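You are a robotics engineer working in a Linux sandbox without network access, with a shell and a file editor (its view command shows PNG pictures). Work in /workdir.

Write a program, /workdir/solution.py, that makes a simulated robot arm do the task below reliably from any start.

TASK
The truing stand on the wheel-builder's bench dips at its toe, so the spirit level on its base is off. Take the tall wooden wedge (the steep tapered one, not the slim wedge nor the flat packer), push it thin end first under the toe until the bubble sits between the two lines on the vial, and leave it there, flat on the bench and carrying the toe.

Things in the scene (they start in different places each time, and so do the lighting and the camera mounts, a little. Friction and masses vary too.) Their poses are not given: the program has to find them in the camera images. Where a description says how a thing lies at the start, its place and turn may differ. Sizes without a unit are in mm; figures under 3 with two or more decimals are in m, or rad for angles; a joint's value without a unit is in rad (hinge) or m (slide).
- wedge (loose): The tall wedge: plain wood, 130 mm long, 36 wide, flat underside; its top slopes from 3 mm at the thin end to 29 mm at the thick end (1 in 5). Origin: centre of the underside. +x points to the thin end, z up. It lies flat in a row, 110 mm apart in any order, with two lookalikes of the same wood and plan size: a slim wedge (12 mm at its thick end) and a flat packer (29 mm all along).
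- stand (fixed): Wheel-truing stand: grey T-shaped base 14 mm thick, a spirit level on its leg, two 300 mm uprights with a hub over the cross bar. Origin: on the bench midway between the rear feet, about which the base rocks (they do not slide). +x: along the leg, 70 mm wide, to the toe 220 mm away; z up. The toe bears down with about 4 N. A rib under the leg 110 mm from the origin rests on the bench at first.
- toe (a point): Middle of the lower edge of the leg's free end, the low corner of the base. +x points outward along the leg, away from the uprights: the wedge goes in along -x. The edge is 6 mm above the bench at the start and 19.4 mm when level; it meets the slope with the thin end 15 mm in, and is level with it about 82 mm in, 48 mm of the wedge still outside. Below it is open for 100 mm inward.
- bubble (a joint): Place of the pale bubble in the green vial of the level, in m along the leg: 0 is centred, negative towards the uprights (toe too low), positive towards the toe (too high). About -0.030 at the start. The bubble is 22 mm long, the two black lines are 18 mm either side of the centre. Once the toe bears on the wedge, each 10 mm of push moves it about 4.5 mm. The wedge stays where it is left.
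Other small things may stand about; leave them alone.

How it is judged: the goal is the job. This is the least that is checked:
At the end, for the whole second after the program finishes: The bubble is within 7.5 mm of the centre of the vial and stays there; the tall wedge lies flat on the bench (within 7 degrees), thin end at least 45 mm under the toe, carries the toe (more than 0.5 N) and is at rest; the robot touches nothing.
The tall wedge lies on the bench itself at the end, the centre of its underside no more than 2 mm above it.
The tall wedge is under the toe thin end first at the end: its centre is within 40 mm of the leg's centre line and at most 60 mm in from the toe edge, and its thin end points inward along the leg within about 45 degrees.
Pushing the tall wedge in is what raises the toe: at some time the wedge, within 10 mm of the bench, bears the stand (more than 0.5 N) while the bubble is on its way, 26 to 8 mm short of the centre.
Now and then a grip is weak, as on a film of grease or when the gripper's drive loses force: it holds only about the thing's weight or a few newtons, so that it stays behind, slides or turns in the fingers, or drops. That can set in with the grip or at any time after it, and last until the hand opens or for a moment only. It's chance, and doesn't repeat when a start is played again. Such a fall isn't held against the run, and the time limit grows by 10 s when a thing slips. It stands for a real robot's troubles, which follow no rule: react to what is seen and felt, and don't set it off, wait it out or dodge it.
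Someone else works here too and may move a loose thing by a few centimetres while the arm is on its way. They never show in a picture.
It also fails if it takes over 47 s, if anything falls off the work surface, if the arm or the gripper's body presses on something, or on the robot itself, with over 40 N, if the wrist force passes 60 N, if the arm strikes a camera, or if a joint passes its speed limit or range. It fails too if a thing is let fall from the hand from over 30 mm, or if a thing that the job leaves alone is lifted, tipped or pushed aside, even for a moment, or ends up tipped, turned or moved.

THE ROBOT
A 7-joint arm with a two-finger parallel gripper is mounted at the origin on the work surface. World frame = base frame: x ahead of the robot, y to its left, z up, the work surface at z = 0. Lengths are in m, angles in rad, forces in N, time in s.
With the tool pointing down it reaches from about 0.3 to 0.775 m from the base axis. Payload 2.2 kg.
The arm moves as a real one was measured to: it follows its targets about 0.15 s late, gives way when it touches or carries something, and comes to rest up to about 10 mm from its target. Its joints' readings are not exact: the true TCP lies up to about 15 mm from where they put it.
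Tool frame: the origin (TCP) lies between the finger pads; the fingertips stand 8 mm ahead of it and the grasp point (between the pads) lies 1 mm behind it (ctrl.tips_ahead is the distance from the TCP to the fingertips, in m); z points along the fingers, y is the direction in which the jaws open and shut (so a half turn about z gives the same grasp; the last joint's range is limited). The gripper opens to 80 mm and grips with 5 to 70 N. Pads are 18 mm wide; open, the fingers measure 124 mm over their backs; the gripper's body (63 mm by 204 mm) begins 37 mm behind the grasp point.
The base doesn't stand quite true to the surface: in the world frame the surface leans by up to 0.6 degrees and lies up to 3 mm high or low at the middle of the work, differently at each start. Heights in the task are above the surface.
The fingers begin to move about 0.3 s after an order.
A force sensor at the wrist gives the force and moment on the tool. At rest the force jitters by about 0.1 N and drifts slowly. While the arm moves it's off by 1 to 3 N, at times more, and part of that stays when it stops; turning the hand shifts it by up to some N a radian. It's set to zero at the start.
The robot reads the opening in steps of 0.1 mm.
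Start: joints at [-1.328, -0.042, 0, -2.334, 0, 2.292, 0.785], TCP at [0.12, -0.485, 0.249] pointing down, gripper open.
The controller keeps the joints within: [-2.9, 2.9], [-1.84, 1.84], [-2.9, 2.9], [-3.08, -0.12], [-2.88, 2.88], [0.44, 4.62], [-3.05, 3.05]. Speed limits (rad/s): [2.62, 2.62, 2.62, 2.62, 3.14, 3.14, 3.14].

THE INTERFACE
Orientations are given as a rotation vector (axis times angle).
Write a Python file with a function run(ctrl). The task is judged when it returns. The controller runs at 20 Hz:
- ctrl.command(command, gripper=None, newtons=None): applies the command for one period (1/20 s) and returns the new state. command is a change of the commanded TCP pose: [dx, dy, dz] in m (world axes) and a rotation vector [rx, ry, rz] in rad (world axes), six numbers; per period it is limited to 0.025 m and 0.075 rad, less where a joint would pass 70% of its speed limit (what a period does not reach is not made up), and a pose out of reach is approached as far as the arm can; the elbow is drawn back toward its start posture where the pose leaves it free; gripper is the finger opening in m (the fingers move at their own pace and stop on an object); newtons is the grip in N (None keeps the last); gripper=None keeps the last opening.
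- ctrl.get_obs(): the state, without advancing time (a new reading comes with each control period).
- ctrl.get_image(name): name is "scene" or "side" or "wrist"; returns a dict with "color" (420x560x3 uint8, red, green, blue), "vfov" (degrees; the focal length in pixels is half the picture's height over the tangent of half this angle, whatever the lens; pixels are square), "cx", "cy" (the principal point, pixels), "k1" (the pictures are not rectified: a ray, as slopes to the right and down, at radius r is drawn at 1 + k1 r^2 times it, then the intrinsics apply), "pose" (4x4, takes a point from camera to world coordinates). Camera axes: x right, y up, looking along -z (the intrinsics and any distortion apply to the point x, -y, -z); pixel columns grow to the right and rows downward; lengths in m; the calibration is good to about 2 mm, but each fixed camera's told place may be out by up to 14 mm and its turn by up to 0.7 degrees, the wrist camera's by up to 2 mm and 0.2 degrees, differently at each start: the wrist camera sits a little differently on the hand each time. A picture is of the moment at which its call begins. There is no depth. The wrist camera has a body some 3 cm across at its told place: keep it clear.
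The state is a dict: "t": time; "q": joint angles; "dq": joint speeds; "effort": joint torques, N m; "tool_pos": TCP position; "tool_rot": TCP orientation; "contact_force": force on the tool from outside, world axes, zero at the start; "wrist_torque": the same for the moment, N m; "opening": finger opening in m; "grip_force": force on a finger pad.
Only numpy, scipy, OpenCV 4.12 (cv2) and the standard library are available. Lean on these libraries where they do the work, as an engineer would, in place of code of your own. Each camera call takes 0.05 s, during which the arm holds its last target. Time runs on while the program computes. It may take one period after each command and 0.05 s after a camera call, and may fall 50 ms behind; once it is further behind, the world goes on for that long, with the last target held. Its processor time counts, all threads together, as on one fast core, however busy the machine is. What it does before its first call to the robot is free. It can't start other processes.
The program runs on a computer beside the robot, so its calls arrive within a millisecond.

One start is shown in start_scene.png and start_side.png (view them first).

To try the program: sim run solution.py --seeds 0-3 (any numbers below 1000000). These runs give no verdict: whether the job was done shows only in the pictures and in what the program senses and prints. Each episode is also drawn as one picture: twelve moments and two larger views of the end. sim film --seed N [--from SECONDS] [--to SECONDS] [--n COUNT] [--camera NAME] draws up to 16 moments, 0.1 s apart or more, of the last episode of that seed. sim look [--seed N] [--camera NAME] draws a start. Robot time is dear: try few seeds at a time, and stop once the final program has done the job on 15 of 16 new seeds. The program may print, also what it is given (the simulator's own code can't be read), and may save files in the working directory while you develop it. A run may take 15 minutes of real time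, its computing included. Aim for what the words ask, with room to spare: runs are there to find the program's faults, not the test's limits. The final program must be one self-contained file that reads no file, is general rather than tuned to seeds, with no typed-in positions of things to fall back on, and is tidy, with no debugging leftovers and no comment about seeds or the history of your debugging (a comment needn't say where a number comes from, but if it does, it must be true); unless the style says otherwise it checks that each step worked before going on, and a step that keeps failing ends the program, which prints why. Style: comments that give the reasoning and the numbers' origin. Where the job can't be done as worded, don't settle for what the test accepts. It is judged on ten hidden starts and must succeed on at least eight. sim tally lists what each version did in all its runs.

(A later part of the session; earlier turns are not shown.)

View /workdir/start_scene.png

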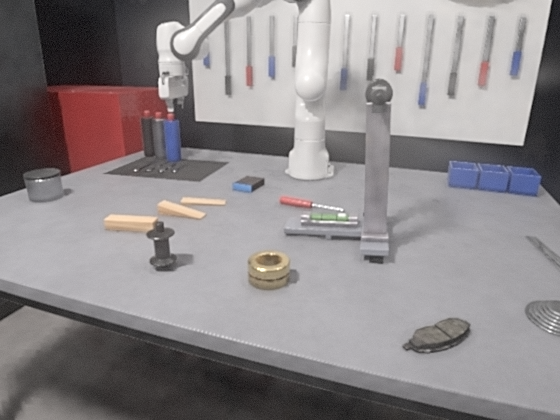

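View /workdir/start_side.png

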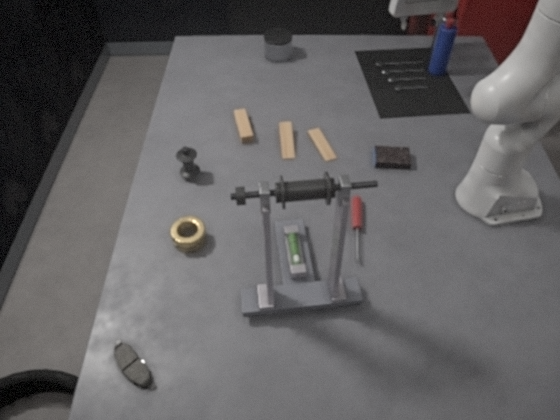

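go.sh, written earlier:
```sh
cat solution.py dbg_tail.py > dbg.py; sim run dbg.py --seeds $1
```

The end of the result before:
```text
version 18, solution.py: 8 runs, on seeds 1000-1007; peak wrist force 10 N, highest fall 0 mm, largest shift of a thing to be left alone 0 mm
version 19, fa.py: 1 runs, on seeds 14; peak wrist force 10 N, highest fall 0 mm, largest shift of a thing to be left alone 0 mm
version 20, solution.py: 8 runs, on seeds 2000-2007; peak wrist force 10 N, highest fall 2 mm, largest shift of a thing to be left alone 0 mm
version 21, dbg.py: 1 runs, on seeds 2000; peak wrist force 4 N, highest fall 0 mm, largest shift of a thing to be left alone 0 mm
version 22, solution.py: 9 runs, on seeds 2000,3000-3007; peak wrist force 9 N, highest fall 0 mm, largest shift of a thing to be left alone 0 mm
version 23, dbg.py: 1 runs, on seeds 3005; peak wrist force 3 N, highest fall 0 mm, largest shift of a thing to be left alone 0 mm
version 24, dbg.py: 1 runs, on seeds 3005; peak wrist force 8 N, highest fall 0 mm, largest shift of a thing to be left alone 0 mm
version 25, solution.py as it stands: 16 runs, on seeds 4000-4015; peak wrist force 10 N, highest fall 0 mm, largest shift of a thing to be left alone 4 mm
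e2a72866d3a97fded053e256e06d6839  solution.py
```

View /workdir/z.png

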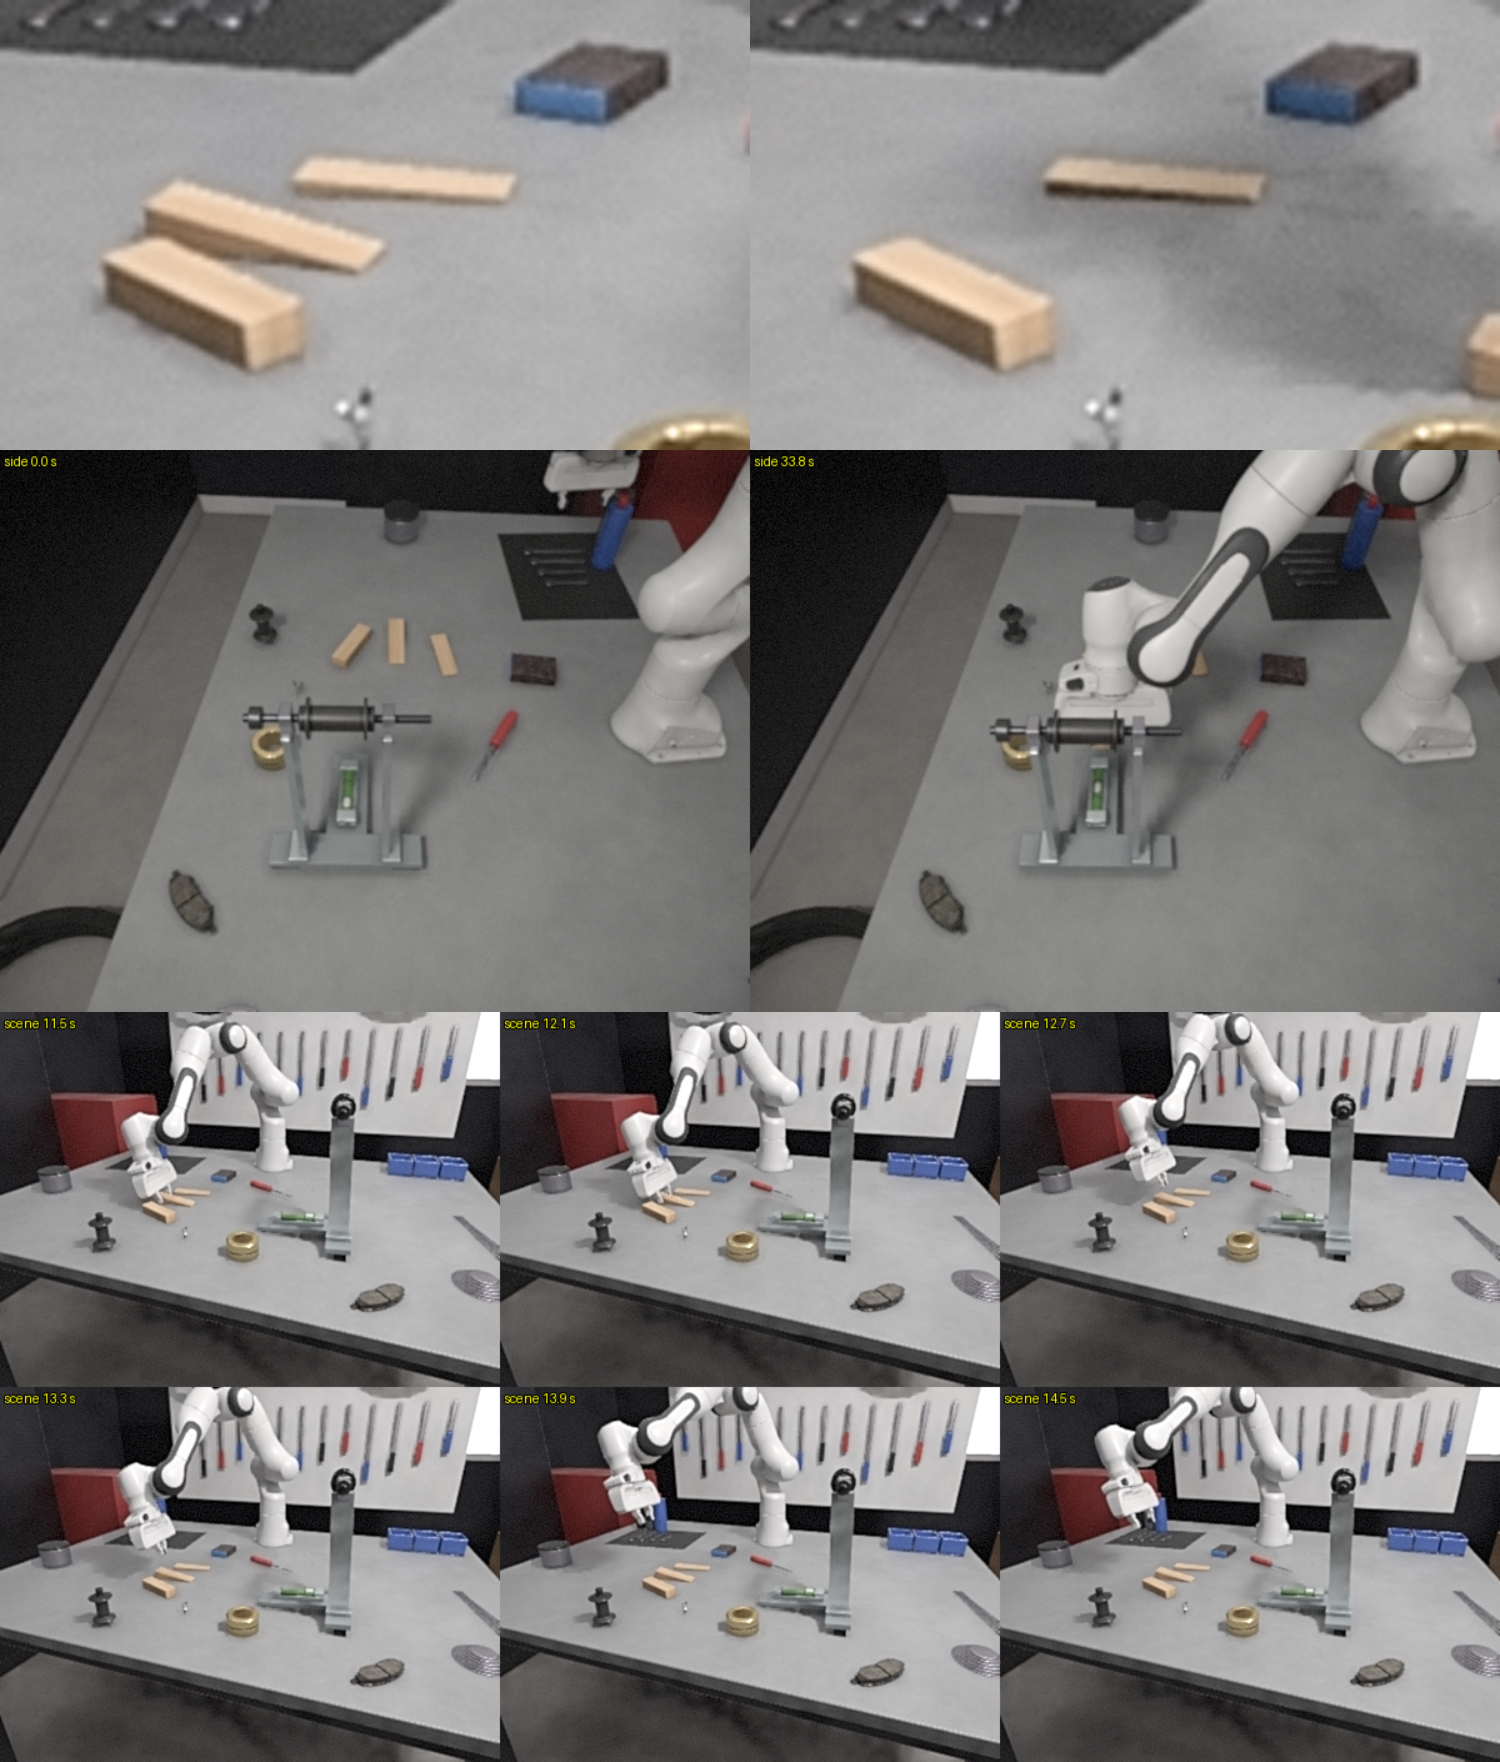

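```bash
cd /workdir && sim tally --help; sim tally | head -24; mkdir -p ends; for s in $(seq 4000 4015); do cp $(sim film --seed $s --n 2 --camera scene | awk '{print $NF}') ends/$s.png; done; python3 - <<'E'
import cv2,numpy as np
R=[]
for s in range(4000,4016):
    a=cv2.imread(f'ends/{s}.png'); A,B=[cv2.resize(a[170:330,x+80:x+420],None,fx=1.6,fy=1.6,interpolation=cv2.INTER_CUBIC) for x in (0,600)]
    def hp(i):
        g=np.log(cv2.cvtColor(i,cv2.COLOR_BGR2GRAY).astype(np.float32)+15); return cv2.GaussianBlur(g,(0,0),1.3)-cv2.GaussianBlur(g,(0,0),3.5)
    x,y=hp(A),hp(B); o=np.clip(128+700*np.dstack([y,y,x]),0,255).astype(np.uint8); cv2.putText(o,str(s),(5,20),0,.7,(0,255,255),2); R.append(o)
cv2.imwrite('z.png',np.vstack([np.hstack(R[i:i+4]) for i in range(0,16,4)]))
E
```

View /workdir/z.png

```text
usage: sim tally [-h] [program]

positional arguments:
  program

options:
  -h, --help  show this help message and exit
versions 1-13: 70 runs
version 14, fa.py: 1 runs, on seeds 9; peak wrist force 9 N, highest fall 0 mm, largest shift of a thing to be left alone 0 mm
version 15, fb.py: 1 runs, on seeds 10; peak wrist force 9 N, highest fall 0 mm, largest shift of a thing to be left alone 0 mm
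version 16, fc.py: 1 runs, on seeds 13; peak wrist force 4 N, highest fall 54 mm, largest shift of a thing to be left alone 0 mm
version 17, fc2.py: 1 runs, on seeds 13; peak wrist force 8 N, highest fall 54 mm, largest shift of a thing to be left alone 0 mm
version 18, solution.py: 8 runs, on seeds 1000-1007; peak wrist force 10 N, highest fall 0 mm, largest shift of a thing to be left alone 0 mm
version 19, fa.py: 1 runs, on seeds 14; peak wrist force 10 N, highest fall 0 mm, largest shift of a thing to be left alone 0 mm
version 20, solution.py: 8 runs, on seeds 2000-2007; peak wrist force 10 N, highest fall 2 mm, largest shift of a thing to be left alone 0 mm
version 21, dbg.py: 1 runs, on seeds 2000; peak wrist force 4 N, highest fall 0 mm, largest shift of a thing to be left alone 0 mm
version 22, solution.py: 9 runs, on seeds 2000,3000-3007; peak wrist force 9 N, highest fall 0 mm, largest shift of a thing to be left alone 0 mm
version 23, dbg.py: 1 runs, on seeds 3005; peak wrist force 3 N, highest fall 0 mm, largest shift of a thing to be left alone 0 mm
version 24, dbg.py: 1 runs, on seeds 3005; peak wrist force 8 N, highest fall 0 mm, largest shift of a thing to be left alone 0 mm
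version 25, solution.py as it stands: 16 runs, on seeds 4000-4015; peak wrist force 10 N, highest fall 0 mm, largest shift of a thing to be left alone 4 mm
```

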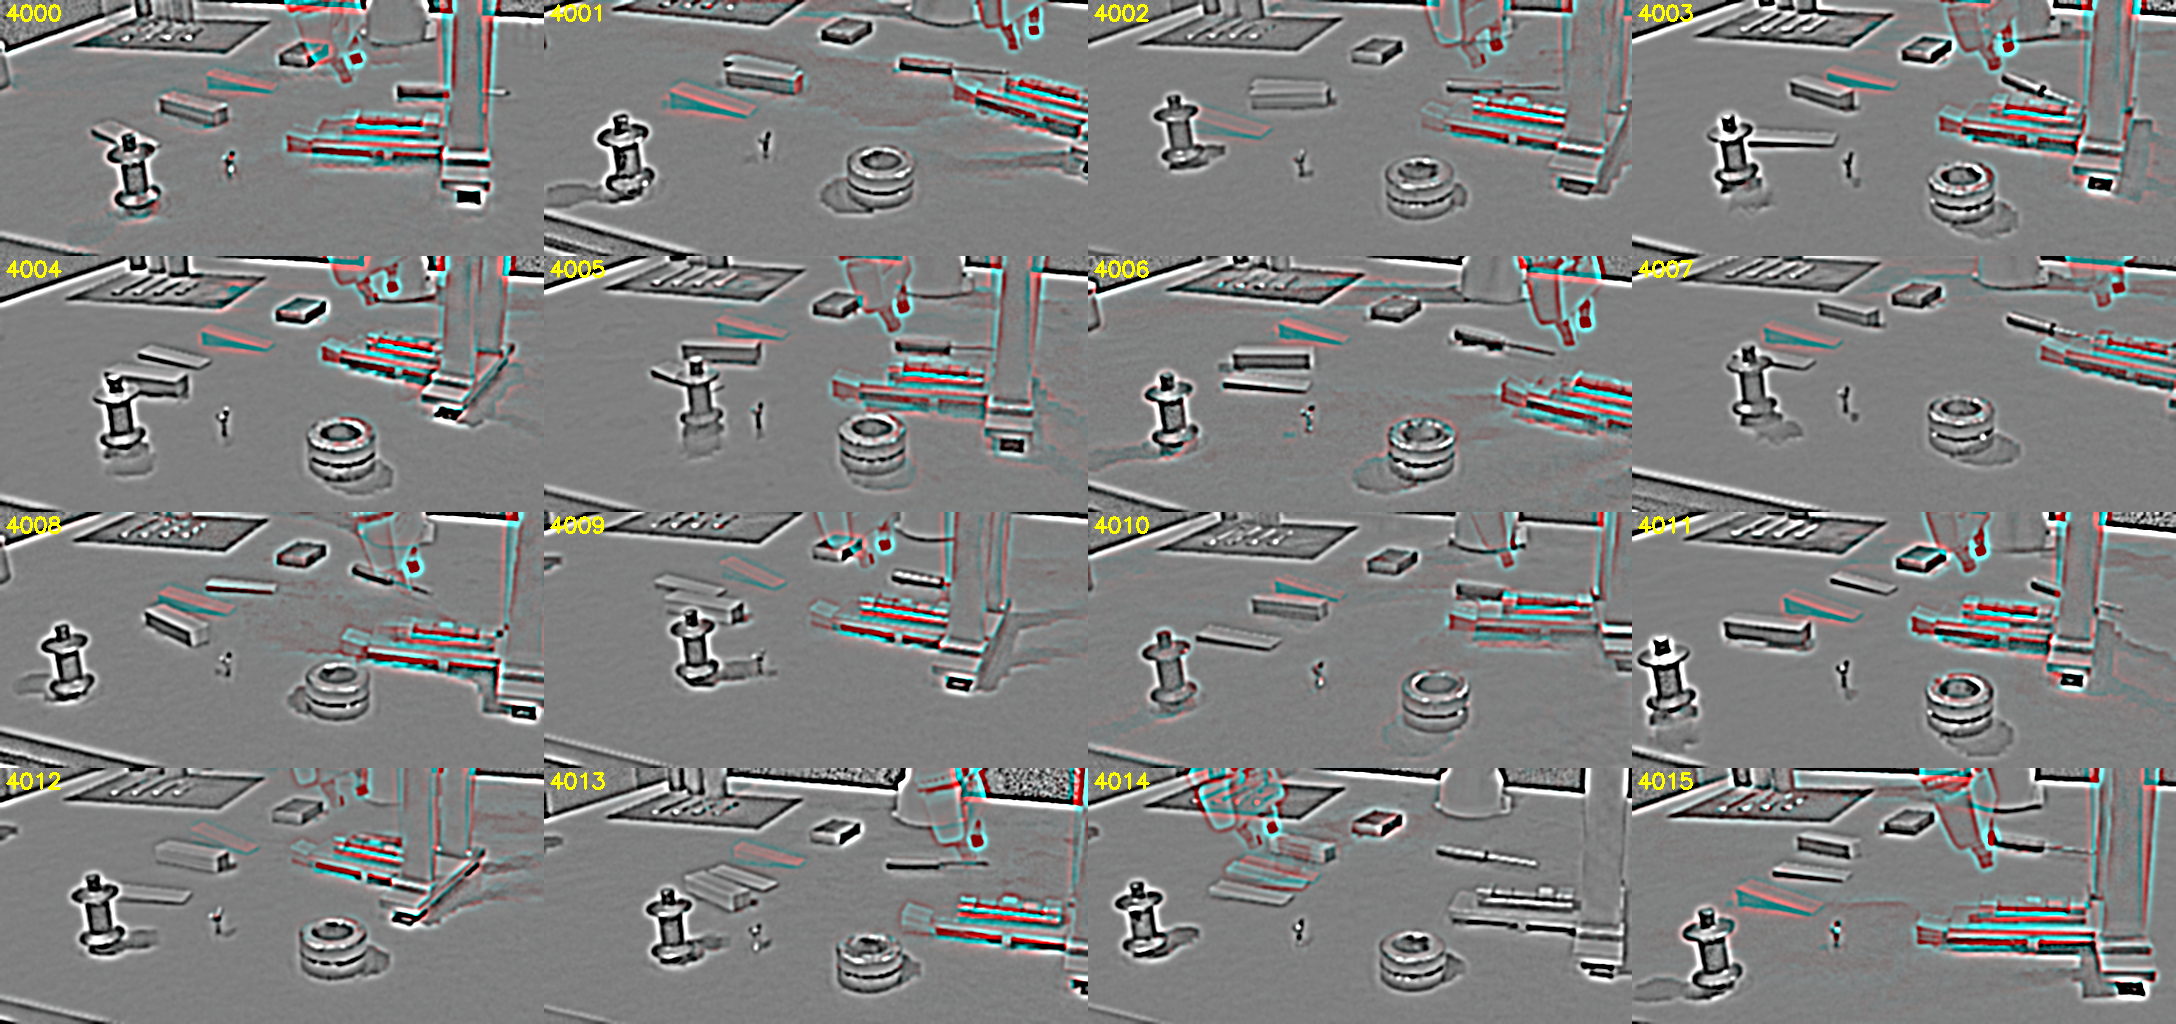

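```bash
cd /workdir && for s in $(seq 4000 4015); do cp $(sim film --seed $s --n 2 --camera side | awk '{print $NF}') ends/s$s.png; done; python3 - <<'E'
import cv2,numpy as np
def hp(i):
    g=np.log(i.astype(np.float32)+15); g=g.mean(2)*1+2*(g[...,2]-g[...,0]); return cv2.GaussianBlur(g,(0,0),.8)-cv2.GaussianBlur(g,(0,0),2.5)
for s in range(4000,4016):
    a=cv2.imread(f'ends/{s}.png'); A,B=a[:,:600],a[:,600:]; x,y=hp(A),hp(B)
    u8=lambda v:np.clip(128+600*v,0,255).astype(np.uint8)
    m=np.zeros(x.shape,np.uint8); m[185:330,60:420]=1
    p=cv2.goodFeaturesToTrack(u8(x),250,.01,4,mask=m); q,st,e=cv2.calcOpticalFlowPyrLK(u8(x),u8(y),p,None,winSize=(11,11),maxLevel=0)
    out=[]
    for P,Q in zip(p[:,0],q[:,0]):
        c=np.corrcoef(cv2.getRectSubPix(x,(11,11),tuple(P)).ravel(),cv2.getRectSubPix(y,(11,11),tuple(Q)).ravel())[0,1]
        if c>.93 and np.hypot(*(Q-P))>.35 and not (P[0]>290 and 222<P[1]<280): out.append((P.astype(int).tolist(),(Q-P).astype(float).round(1).tolist()))
    print(s,out)
R=[]
for s in range(4000,4016):
    a=cv2.imread(f'ends/s{s}.png'); A,B=[cv2.resize(a[90:300,x+150:x+490],None,fx=1.6,fy=1.6,interpolation=cv2.INTER_CUBIC) for x in (0,600)]
    def h2(i):
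        g=np.log(cv2.cvtColor(i,cv2.COLOR_BGR2GRAY).astype(np.float32)+15); return cv2.GaussianBlur(g,(0,0),1.3)-cv2.GaussianBlur(g,(0,0),3.5)
    x,y=h2(A),h2(B); o=np.clip(128+700*np.dstack([y,y,x]),0,255).astype(np.uint8); cv2.putText(o,str(s),(5,20),0,.7,(0,255,255),2); R.append(o)
cv2.imwrite('z.png',np.vstack([np.hstack(R[i:i+4]) for i in range(0,16,4)]))
E
```

View /workdir/z.png

```text
4000 [([379, 289], [0.1, 0.4]), ([384, 287], [0.3, 0.7]), ([365, 290], [0.5, -0.0]), ([384, 283], [0.7, 0.7]), ([177, 292], [0.2, 0.5]), ([366, 295], [0.4, -0.0]), ([356, 284], [0.9, -0.5]), ([355, 222], [4.7, 0.0]), ([170, 291], [0.1, 0.3]), ([220, 235], [0.5, -0.1]), ([126, 198], [1.1, -0.1]), ([148, 191], [-1.1, 0.3]), ([87, 217], [-0.1, 0.7]), ([141, 194], [-0.8, 0.1]), ([188, 227], [-0.6, 0.4]), ([272, 216], [0.4, -0.1]), ([213, 241], [0.4, -0.3]), ([129, 329], [0.5, 0.3]), ([178, 234], [0.1, -0.3]), ([378, 281], [1.1, 0.5]), ([92, 198], [0.5, -0.3]), ([131, 197], [0.7, -0.1]), ([138, 198], [-0.4, 0.0]), ([123, 326], [0.6, 0.2])]
4001 [([236, 211], [0.3, -0.4]), ([305, 207], [0.4, 0.4]), ([315, 214], [0.9, 0.5]), ([199, 216], [0.4, -0.2]), ([311, 214], [-0.2, 0.4]), ([321, 215], [0.3, 0.5]), ([329, 216], [-0.2, 0.3]), ([218, 225], [-2.5, -0.5]), ([241, 212], [0.0, -0.7]), ([214, 221], [-7.8, -1.0])]
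4002 [([395, 285], [0.2, 0.5]), ([374, 282], [1.6, 0.1]), ([143, 244], [0.3, 0.3]), ([147, 239], [0.4, 0.3]), ([378, 289], [0.9, 0.2]), ([346, 187], [-0.4, 0.0]), ([403, 290], [0.6, 0.1]), ([146, 251], [-0.1, -1.3]), ([407, 283], [0.6, 0.6]), ([335, 216], [-0.4, 0.1])]
4003 [([379, 282], [0.1, 0.4]), ([365, 287], [0.4, -0.2]), ([259, 195], [-0.4, 0.4]), ([75, 223], [-0.4, 0.2]), ([255, 195], [-0.6, 0.4]), ([224, 189], [0.3, -0.2]), ([229, 190], [5.4, -4.1])]
4004 [([256, 204], [0.3, -0.2]), ([395, 188], [3.3, -0.1]), ([218, 202], [0.9, -0.4]), ([216, 198], [0.8, -0.1]), ([261, 204], [-0.0, -0.5]), ([347, 190], [-0.2, -0.4]), ([350, 216], [2.6, -0.0]), ([296, 290], [-0.8, 0.4]), ([395, 211], [2.4, -6.5]), ([345, 196], [0.5, -0.1]), ([394, 218], [1.7, 0.2]), ([339, 197], [0.5, -0.1]), ([210, 199], [1.9, -0.1])]
4005 [([212, 236], [-0.3, 0.2]), ([211, 227], [-0.3, 0.2]), ([383, 282], [0.0, 0.5]), ([223, 190], [-0.6, 0.4]), ([315, 195], [0.6, 0.0]), ([220, 195], [-0.3, 0.3]), ([213, 189], [-0.9, 0.2]), ([333, 193], [-0.5, -0.2]), ([225, 194], [-0.5, 0.4])]
4006 [([88, 188], [-0.3, -0.2]), ([164, 250], [0.5, 0.1]), ([309, 189], [0.0, 0.4]), ([129, 191], [0.5, -0.1]), ([264, 203], [-0.4, -0.1]), ([141, 188], [-0.4, 0.0]), ([234, 189], [-6.5, 4.4]), ([301, 298], [0.4, -0.2]), ([226, 194], [0.3, -0.3]), ([67, 197], [-0.4, 0.1]), ([249, 314], [0.6, 0.3]), ([199, 254], [-0.4, 0.1]), ([67, 220], [-1.6, 0.1]), ([305, 287], [0.5, -0.2]), ([228, 199], [0.5, -0.3]), ([131, 187], [0.8, -0.2]), ([65, 192], [-0.5, 0.1])]
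4007 [([332, 187], [-0.5, -0.1]), ([379, 220], [1.6, -3.4]), ([321, 190], [-0.6, -0.3]), ([308, 189], [-0.8, -0.3]), ([304, 188], [-0.9, -0.4])]
4008 [([253, 202], [0.4, -0.0]), ([419, 290], [0.2, 0.7]), ([391, 283], [1.2, -0.5]), ([253, 196], [0.3, 0.2]), ([416, 287], [0.4, 0.6]), ([382, 293], [0.6, -0.1]), ([379, 282], [0.5, 0.2]), ([307, 211], [0.5, 0.1]), ([388, 280], [1.1, -0.6]), ([212, 212], [0.2, -0.3]), ([259, 190], [-0.6, 0.5]), ([263, 204], [0.4, 0.0])]
4009 [([204, 237], [0.7, -0.4]), ([90, 195], [0.4, 0.0])]
4010 [([397, 221], [1.1, -0.4]), ([124, 247], [0.1, -0.5]), ([129, 247], [0.2, -0.5]), ([65, 201], [-0.4, 0.1]), ([124, 193], [0.5, -0.2]), ([133, 246], [0.3, -0.2]), ([133, 286], [-0.4, 0.1]), ([267, 193], [0.4, 0.1]), ([311, 284], [0.5, 0.1]), ([317, 282], [0.1, 0.4]), ([67, 222], [-0.4, -0.1]), ([288, 286], [-0.4, 0.0]), ([97, 321], [-0.5, 0.2]), ([86, 317], [0.9, 0.2]), ([263, 206], [-0.4, -0.1]), ([66, 316], [-0.8, 0.0]), ([60, 185], [0.2, -0.3]), ([125, 189], [0.6, -0.2]), ([135, 329], [-0.3, 0.3]), ([302, 286], [0.4, -0.0]), ([138, 271], [0.1, -0.3]), ([62, 314], [-0.7, 0.1]), ([275, 197], [-0.5, 0.0]), ([113, 329], [-0.3, 0.3]), ([61, 223], [-0.6, -0.1]), ([203, 223], [-1.5, -0.1]), ([62, 194], [0.4, -0.1]), ([202, 227], [-12.5, -0.9]), ([186, 255], [0.4, 0.1]), ([305, 283], [0.5, 0.0]), ([67, 218], [-0.4, -0.0])]
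4011 [([262, 202], [0.4, -0.4]), ([252, 199], [0.7, -0.4]), ([257, 200], [-0.9, -0.8]), ([339, 190], [-0.6, -0.1]), ([264, 207], [0.5, -0.3]), ([108, 289], [-0.4, 0.0]), ([343, 221], [3.0, 0.7]), ([342, 216], [3.3, 0.8]), ([184, 245], [-0.4, 0.1]), ([346, 212], [3.6, 1.0]), ([214, 191], [0.3, -0.3]), ([192, 248], [-0.3, -0.3]), ([188, 250], [-0.4, 0.1]), ([305, 280], [-0.2, 0.3]), ([288, 226], [1.6, -3.8]), ([276, 283], [-0.0, 0.6]), ([341, 210], [3.9, 0.8]), ([260, 207], [0.3, -0.2]), ([184, 249], [-0.6, 0.1]), ([287, 277], [0.5, 0.7]), ([223, 190], [-1.5, 0.9]), ([278, 288], [-0.1, 0.3]), ([210, 207], [0.5, 0.2]), ([193, 253], [-0.3, 0.2]), ([283, 279], [-0.0, 0.7])]
4012 [([373, 222], [0.8, 0.8]), ([381, 221], [0.5, 0.6]), ([217, 263], [0.0, -0.4]), ([304, 212], [0.4, -0.7]), ([290, 236], [1.3, -2.2]), ([316, 282], [0.4, 0.0]), ([215, 222], [0.5, -0.4])]
4013 [([410, 192], [5.9, 0.5]), ([414, 308], [0.5, -0.0]), ([406, 283], [1.1, -0.4]), ([402, 185], [0.6, 0.2]), ([406, 290], [0.8, -0.5]), ([190, 281], [-0.2, 0.3]), ([383, 283], [9.3, -0.4]), ([415, 281], [3.5, -0.2])]
4014 [([275, 205], [-0.1, 0.4]), ([206, 249], [-0.6, 0.5]), ([222, 236], [-6.8, 4.1]), ([233, 217], [0.7, 0.4]), ([226, 227], [-0.4, 0.0]), ([175, 228], [-8.0, 3.9]), ([194, 220], [0.3, 0.7]), ([146, 276], [-0.2, 0.3]), ([228, 222], [0.0, 0.4]), ([268, 204], [-0.3, 0.4]), ([179, 224], [-8.0, 3.9]), ([252, 198], [0.3, -0.1]), ([226, 218], [-0.5, 0.2]), ([205, 200], [0.4, 0.0]), ([269, 280], [0.2, 0.3]), ([204, 253], [-0.5, 0.3]), ([144, 281], [-0.4, 0.1]), ([267, 210], [-0.3, 0.3]), ([143, 269], [-0.4, 0.1])]
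4015 [([384, 310], [0.3, -0.1]), ([405, 297], [0.9, 0.7]), ([373, 296], [0.8, -0.7]), ([405, 301], [0.8, 0.8]), ([372, 287], [0.8, -0.5]), ([371, 283], [0.8, -0.4]), ([359, 289], [0.5, -0.4]), ([160, 195], [-0.5, -0.0]), ([402, 282], [1.4, 0.5]), ([368, 286], [0.8, -0.7]), ([381, 305], [0.4, -0.4]), ([103, 200], [-0.4, 0.0]), ([358, 304], [0.6, 0.3]), ([358, 285], [0.3, -0.5]), ([364, 283], [0.5, -0.9]), ([401, 298], [0.7, 0.6]), ([355, 291], [0.6, -0.2]), ([386, 304], [0.4, -0.2]), ([376, 291], [1.0, -0.5]), ([319, 220], [0.4, 0.2]), ([323, 221], [0.3, 0.2]), ([312, 219], [0.6, 0.1]), ([67, 200], [-0.6, 0.5]), ([356, 220], [0.5, 0.3]), ([104, 196], [-0.4, 0.0])]
```

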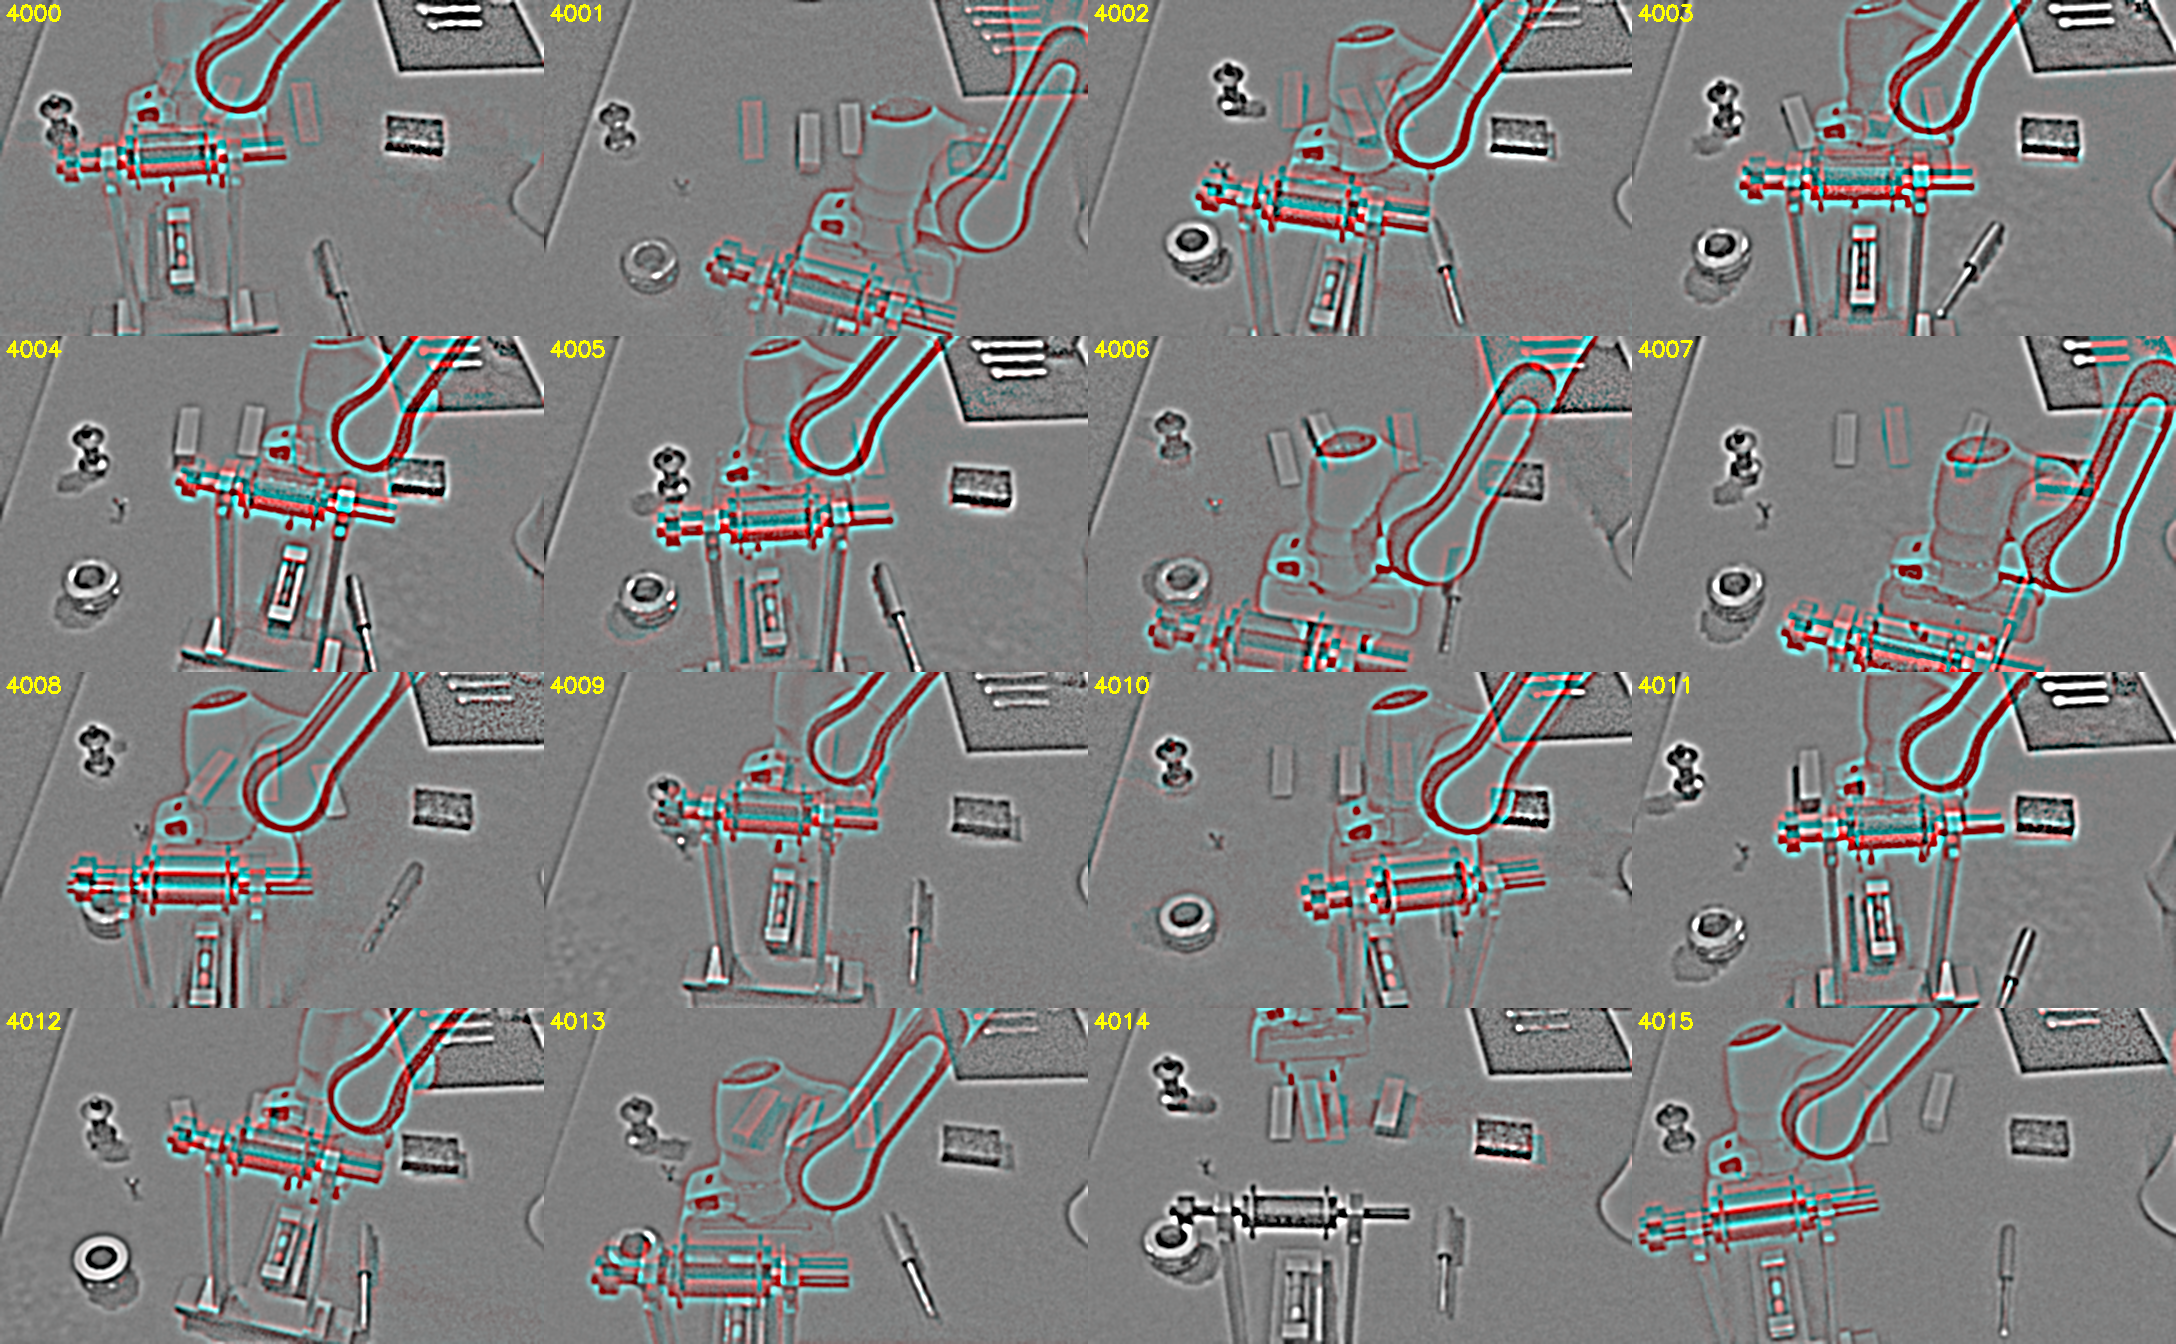

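```bash
cd /workdir && cp $(sim film --seed 4001 --from 14 --to 25 --n 12 --camera wrist | awk '{print $NF}') a1.png; cp $(sim film --seed 4002 --from 8 --to 15.5 --n 16 --camera side | awk '{print $NF}') a2.png; python3 -c "
import cv2
for f in ('a1.png','a2.png'): print(cv2.imread(f).shape)"
```

View /workdir/a1.png

View /workdir/a2.png

```text
(675, 1200, 3)
(900, 1200, 3)
```

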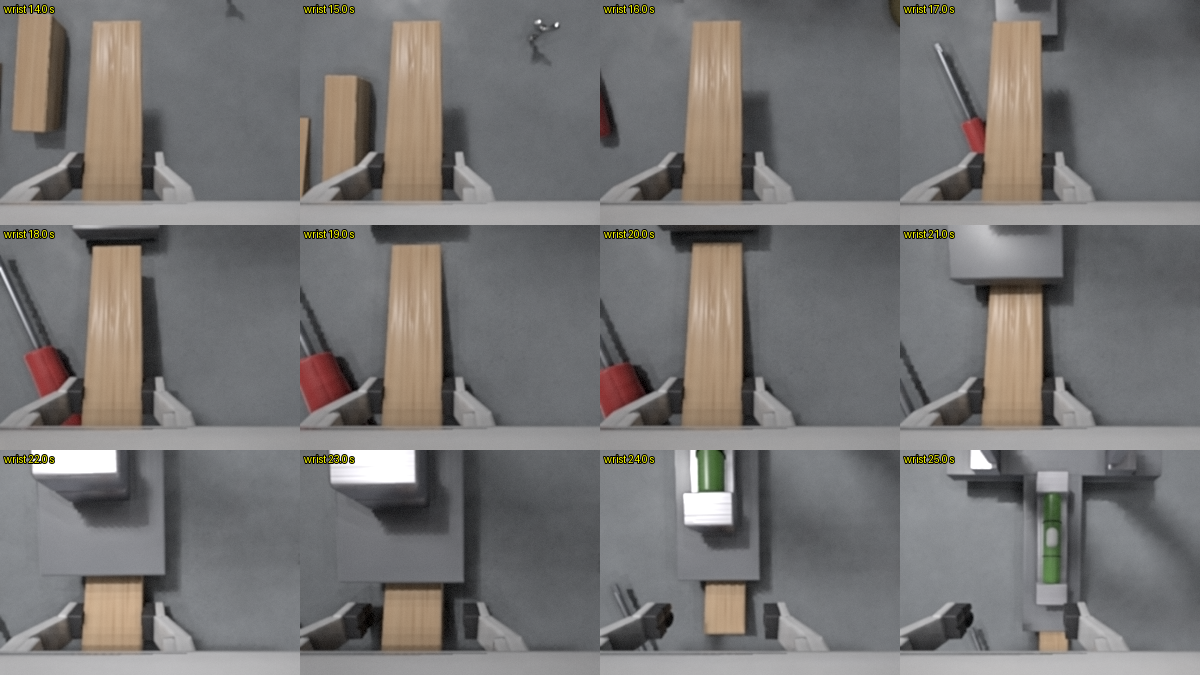

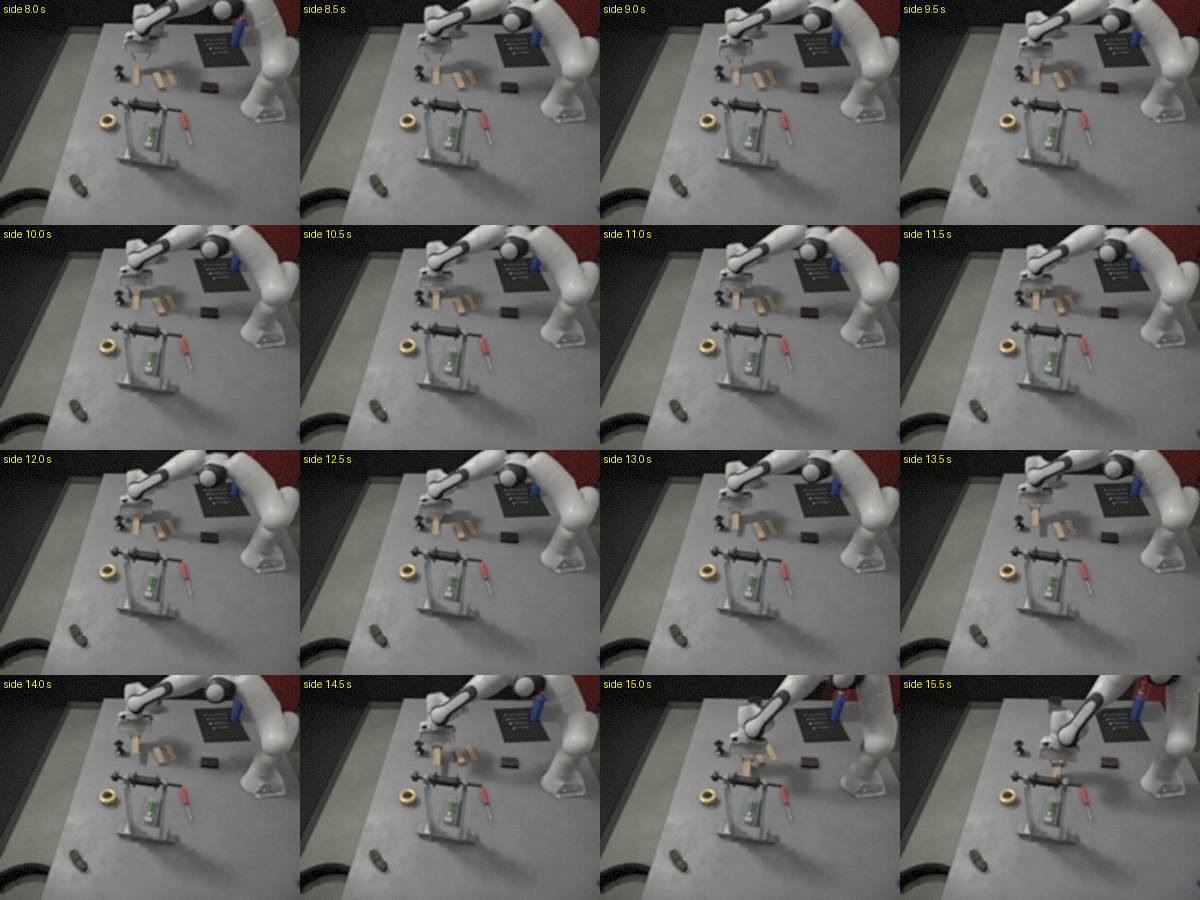

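```bash
cd /workdir && cp $(sim film --seed 4001 --from 16 --to 26 --n 2 --camera scene | awk '{print $NF}') a1.png; cp $(sim film --seed 4001 --from 18 --to 20.2 --n 12 --camera wrist | awk '{print $NF}') a2.png; python3 - <<'E'
import cv2,numpy as np
a=cv2.imread('ends/4001.png')
z=np.hstack([cv2.resize(a[195:235,x+295:x+385],None,fx=7,fy=7,interpolation=cv2.INTER_CUBIC) for x in (0,600)])
for x in range(0,1260,70): cv2.line(z,(x,0),(x,280),(0,255,0),1)
b=cv2.imread('a2.png'); cv2.imwrite('z.png',np.vstack([z,cv2.resize(b,(1260,709))]))
E
sh go.sh 4001 | head -20; sim tally | tail -1; sh go.sh 4014 | head -12
```

View /workdir/z.png

```text
seed 4001: ran (44.62 s, 0.77 s of it while the program computed)
  peaks (forces smoothed over 0.04 s; joint_speed as a share of its limit): {'wrist_N': 6.9, 'joint_speed': 0.45}
  printed:
      3.9 find_stand [0.4494 0.1899 0.0637 1.3297]
          naming 3 159.9 211.7
      7.3 survey ({'slim': array([ 0.4531, -0.2336,  0.0032,  1.629 ]), 'tall': array([ 0.6349, -0.2081,  0.0042,  1.6805]), 'packer': array([ 0.5283, -0.1802,  0.0059,  1.6156])}, [array([ 0.8392, -0.1759]), array([ 0.2972, -0.1771])])
      12.6 grip ('open', 0.066, 'back', 0.041, 'hand', array([ 0.641 , -0.2483,  0.0208,  1.6785,  0.2992]), 'room', (np.float64(0.0351), np.float64(0.132), array([-0.015,  0.   ,  0.   ])))
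          not holding
      14.2 set_down 
      14.2 carry 
      14.2 let_go 
    At 14.2 s the wedge slipped in the fingers.
          naming 2 45.2 74.6
      16.4 survey ({'slim': array([ 0.4531, -0.2336,  0.0032,  1.629 ]), 'packer': array([ 0.5283, -0.1817,  0.0033,  1.6132]), 'tall': array([ 0.641 , -0.2131,  0.0051,  1.6802])}, [array([ 0.8392, -0.1759]), array([ 0.2972, -0.1771])])
      21.4 grip ('open', 0.066, 'back', 0.041, 'hand', array([ 0.6465, -0.2516,  0.0201,  1.6598,  0.3002]), 'room', (np.float64(0.041), np.float64(0.1322), array([-0.015,  0.   ,  0.   ])))
          not holding
      23.0 set_down 
      23.0 carry 
      23.1 let_go 
    At 23.1 s the wedge slipped in the fingers.
version 25, solution.py as it stands: 16 runs, on seeds 4000-4015; peak wrist force 10 N, highest fall 0 mm, largest shift of a thing to be left alone 4 mm
seed 4014: ran (13.53 s, 0.28 s of it while the program computed)
  peaks (forces smoothed over 0.04 s; joint_speed as a share of its limit): {'wrist_N': 3.09, 'joint_speed': 0.35}; upsets: ['wedge was moved 34 mm at 4.5 s']
  printed:
      3.5 find_stand [0.5752 0.124  0.065  1.623 ]
          naming 3 33.5 109.8
      6.7 survey ({'slim': array([ 0.6245, -0.2056,  0.0073,  1.6341]), 'packer': array([ 0.426 , -0.2252,  0.0063,  4.5525]), 'tall': array([ 0.5689, -0.2087,  0.0067,  1.7709])}, [array([ 0.2281, -0.1633])])
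      8.4 grip ('open', 0.045, 'back', 0.0, 'hand', array([ 0.5713, -0.2113,  0.0941,  1.7719,  0.302 ]), 'room', (np.float64(-0.0095), np.float64(0.1215), array([-0.015, -0.   ,  0.   ])))
      8.5 let_go 
    At 8.5 s there is no room for the hand without pushing something aside.
      9.1 grip ('open', 0.045, 'back', 0.0, 'hand', array([ 0.5711, -0.209 ,  0.0947,  1.7587,  0.3029]), 'room', (np.float64(-0.0095), np.float64(0.1215), array([-0.015, -0.   ,  0.   ])))
      9.2 let_go 
    At 9.2 s there is no room for the hand without pushing something aside.
```

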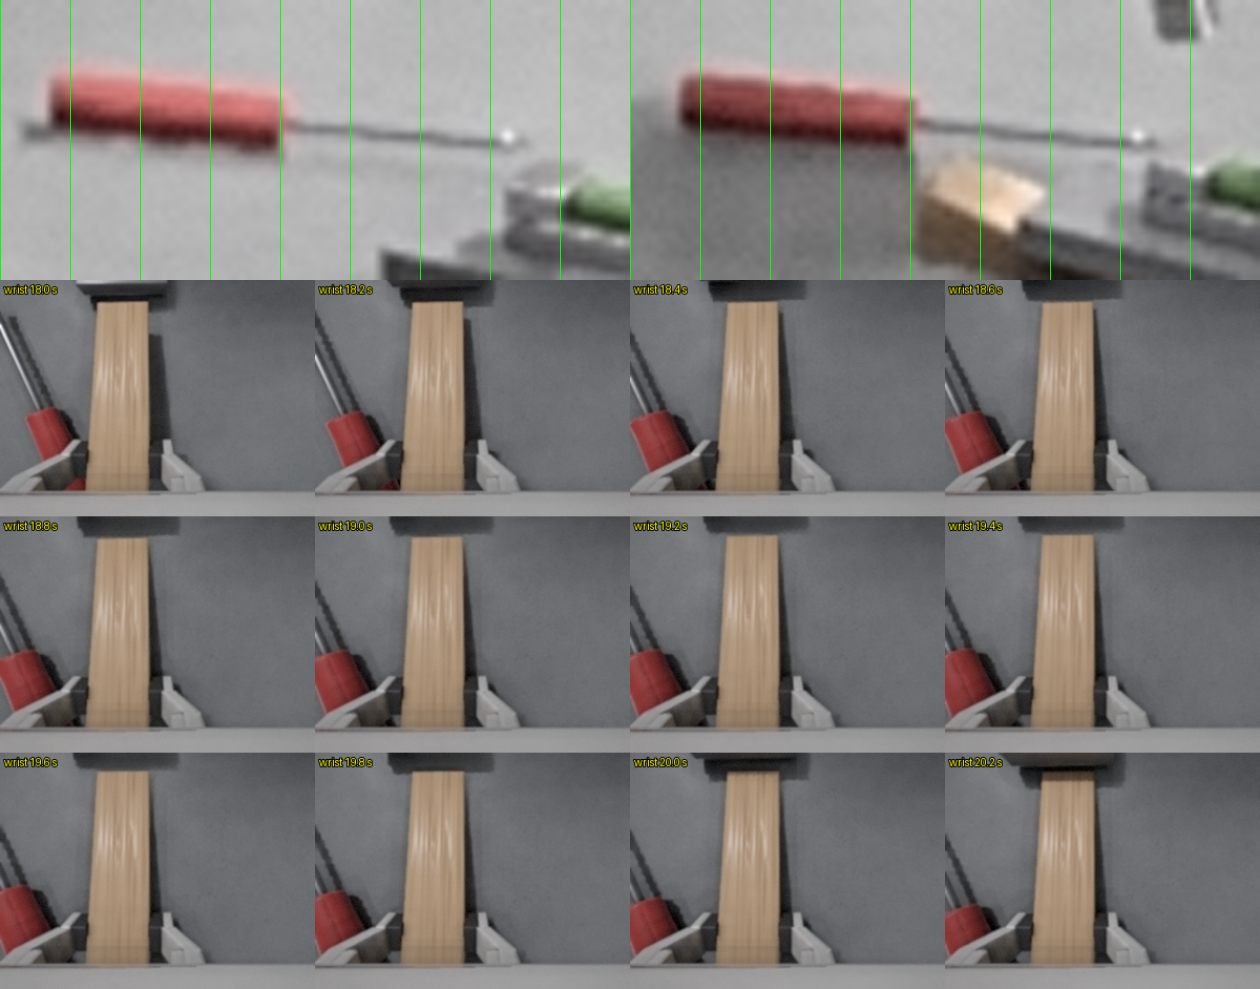

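```bash
cd /workdir && sim tally | tail -4; sim tally dbg.py | tail -3
```

```text
version 22, solution.py: 9 runs, on seeds 2000,3000-3007; peak wrist force 9 N, highest fall 0 mm, largest shift of a thing to be left alone 0 mm
version 23, dbg.py: 1 runs, on seeds 3005; peak wrist force 3 N, highest fall 0 mm, largest shift of a thing to be left alone 0 mm
version 24, dbg.py: 3 runs, on seeds 3005,4001,4014; peak wrist force 8 N, highest fall 0 mm, largest shift of a thing to be left alone 0 mm
version 25, solution.py as it stands: 16 runs, on seeds 4000-4015; peak wrist force 10 N, highest fall 0 mm, largest shift of a thing to be left alone 4 mm
version 23, dbg.py: 1 runs, on seeds 3005; peak wrist force 3 N, highest fall 0 mm, largest shift of a thing to be left alone 0 mm
version 24, dbg.py as it stands: 3 runs, on seeds 3005,4001,4014; peak wrist force 8 N, highest fall 0 mm, largest shift of a thing to be left alone 0 mm
version 25, solution.py: 16 runs, on seeds 4000-4015; peak wrist force 10 N, highest fall 0 mm, largest shift of a thing to be left alone 4 mm
```

```bash
cd /workdir && python3 - <<'E'
import subprocess,cv2,numpy as np
R=[]
for t in (9.5,10.7,11.5,12.3,13.1,13.9):
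    f=subprocess.run(f'sim film --seed 4002 --from {t} --to {t+.4} --n 2 --camera scene'.split(),capture_output=True,text=True).stdout.split()[-1]
    a=cv2.imread(f)
    for x in (0,600):
        z=cv2.resize(a[205:290,x+105:x+195],None,fx=5,fy=5,interpolation=cv2.INTER_CUBIC); cv2.line(z,(145,0),(145,425),(0,255,0),1); cv2.putText(z,'%.1f'%(t+x/1500),(5,20),0,.7,(0,255,255),2); R.append(z)
cv2.imwrite('z.png',np.vstack([np.hstack(R[i:i+4]) for i in range(0,12,4)]))
E
```

View /workdir/z.png

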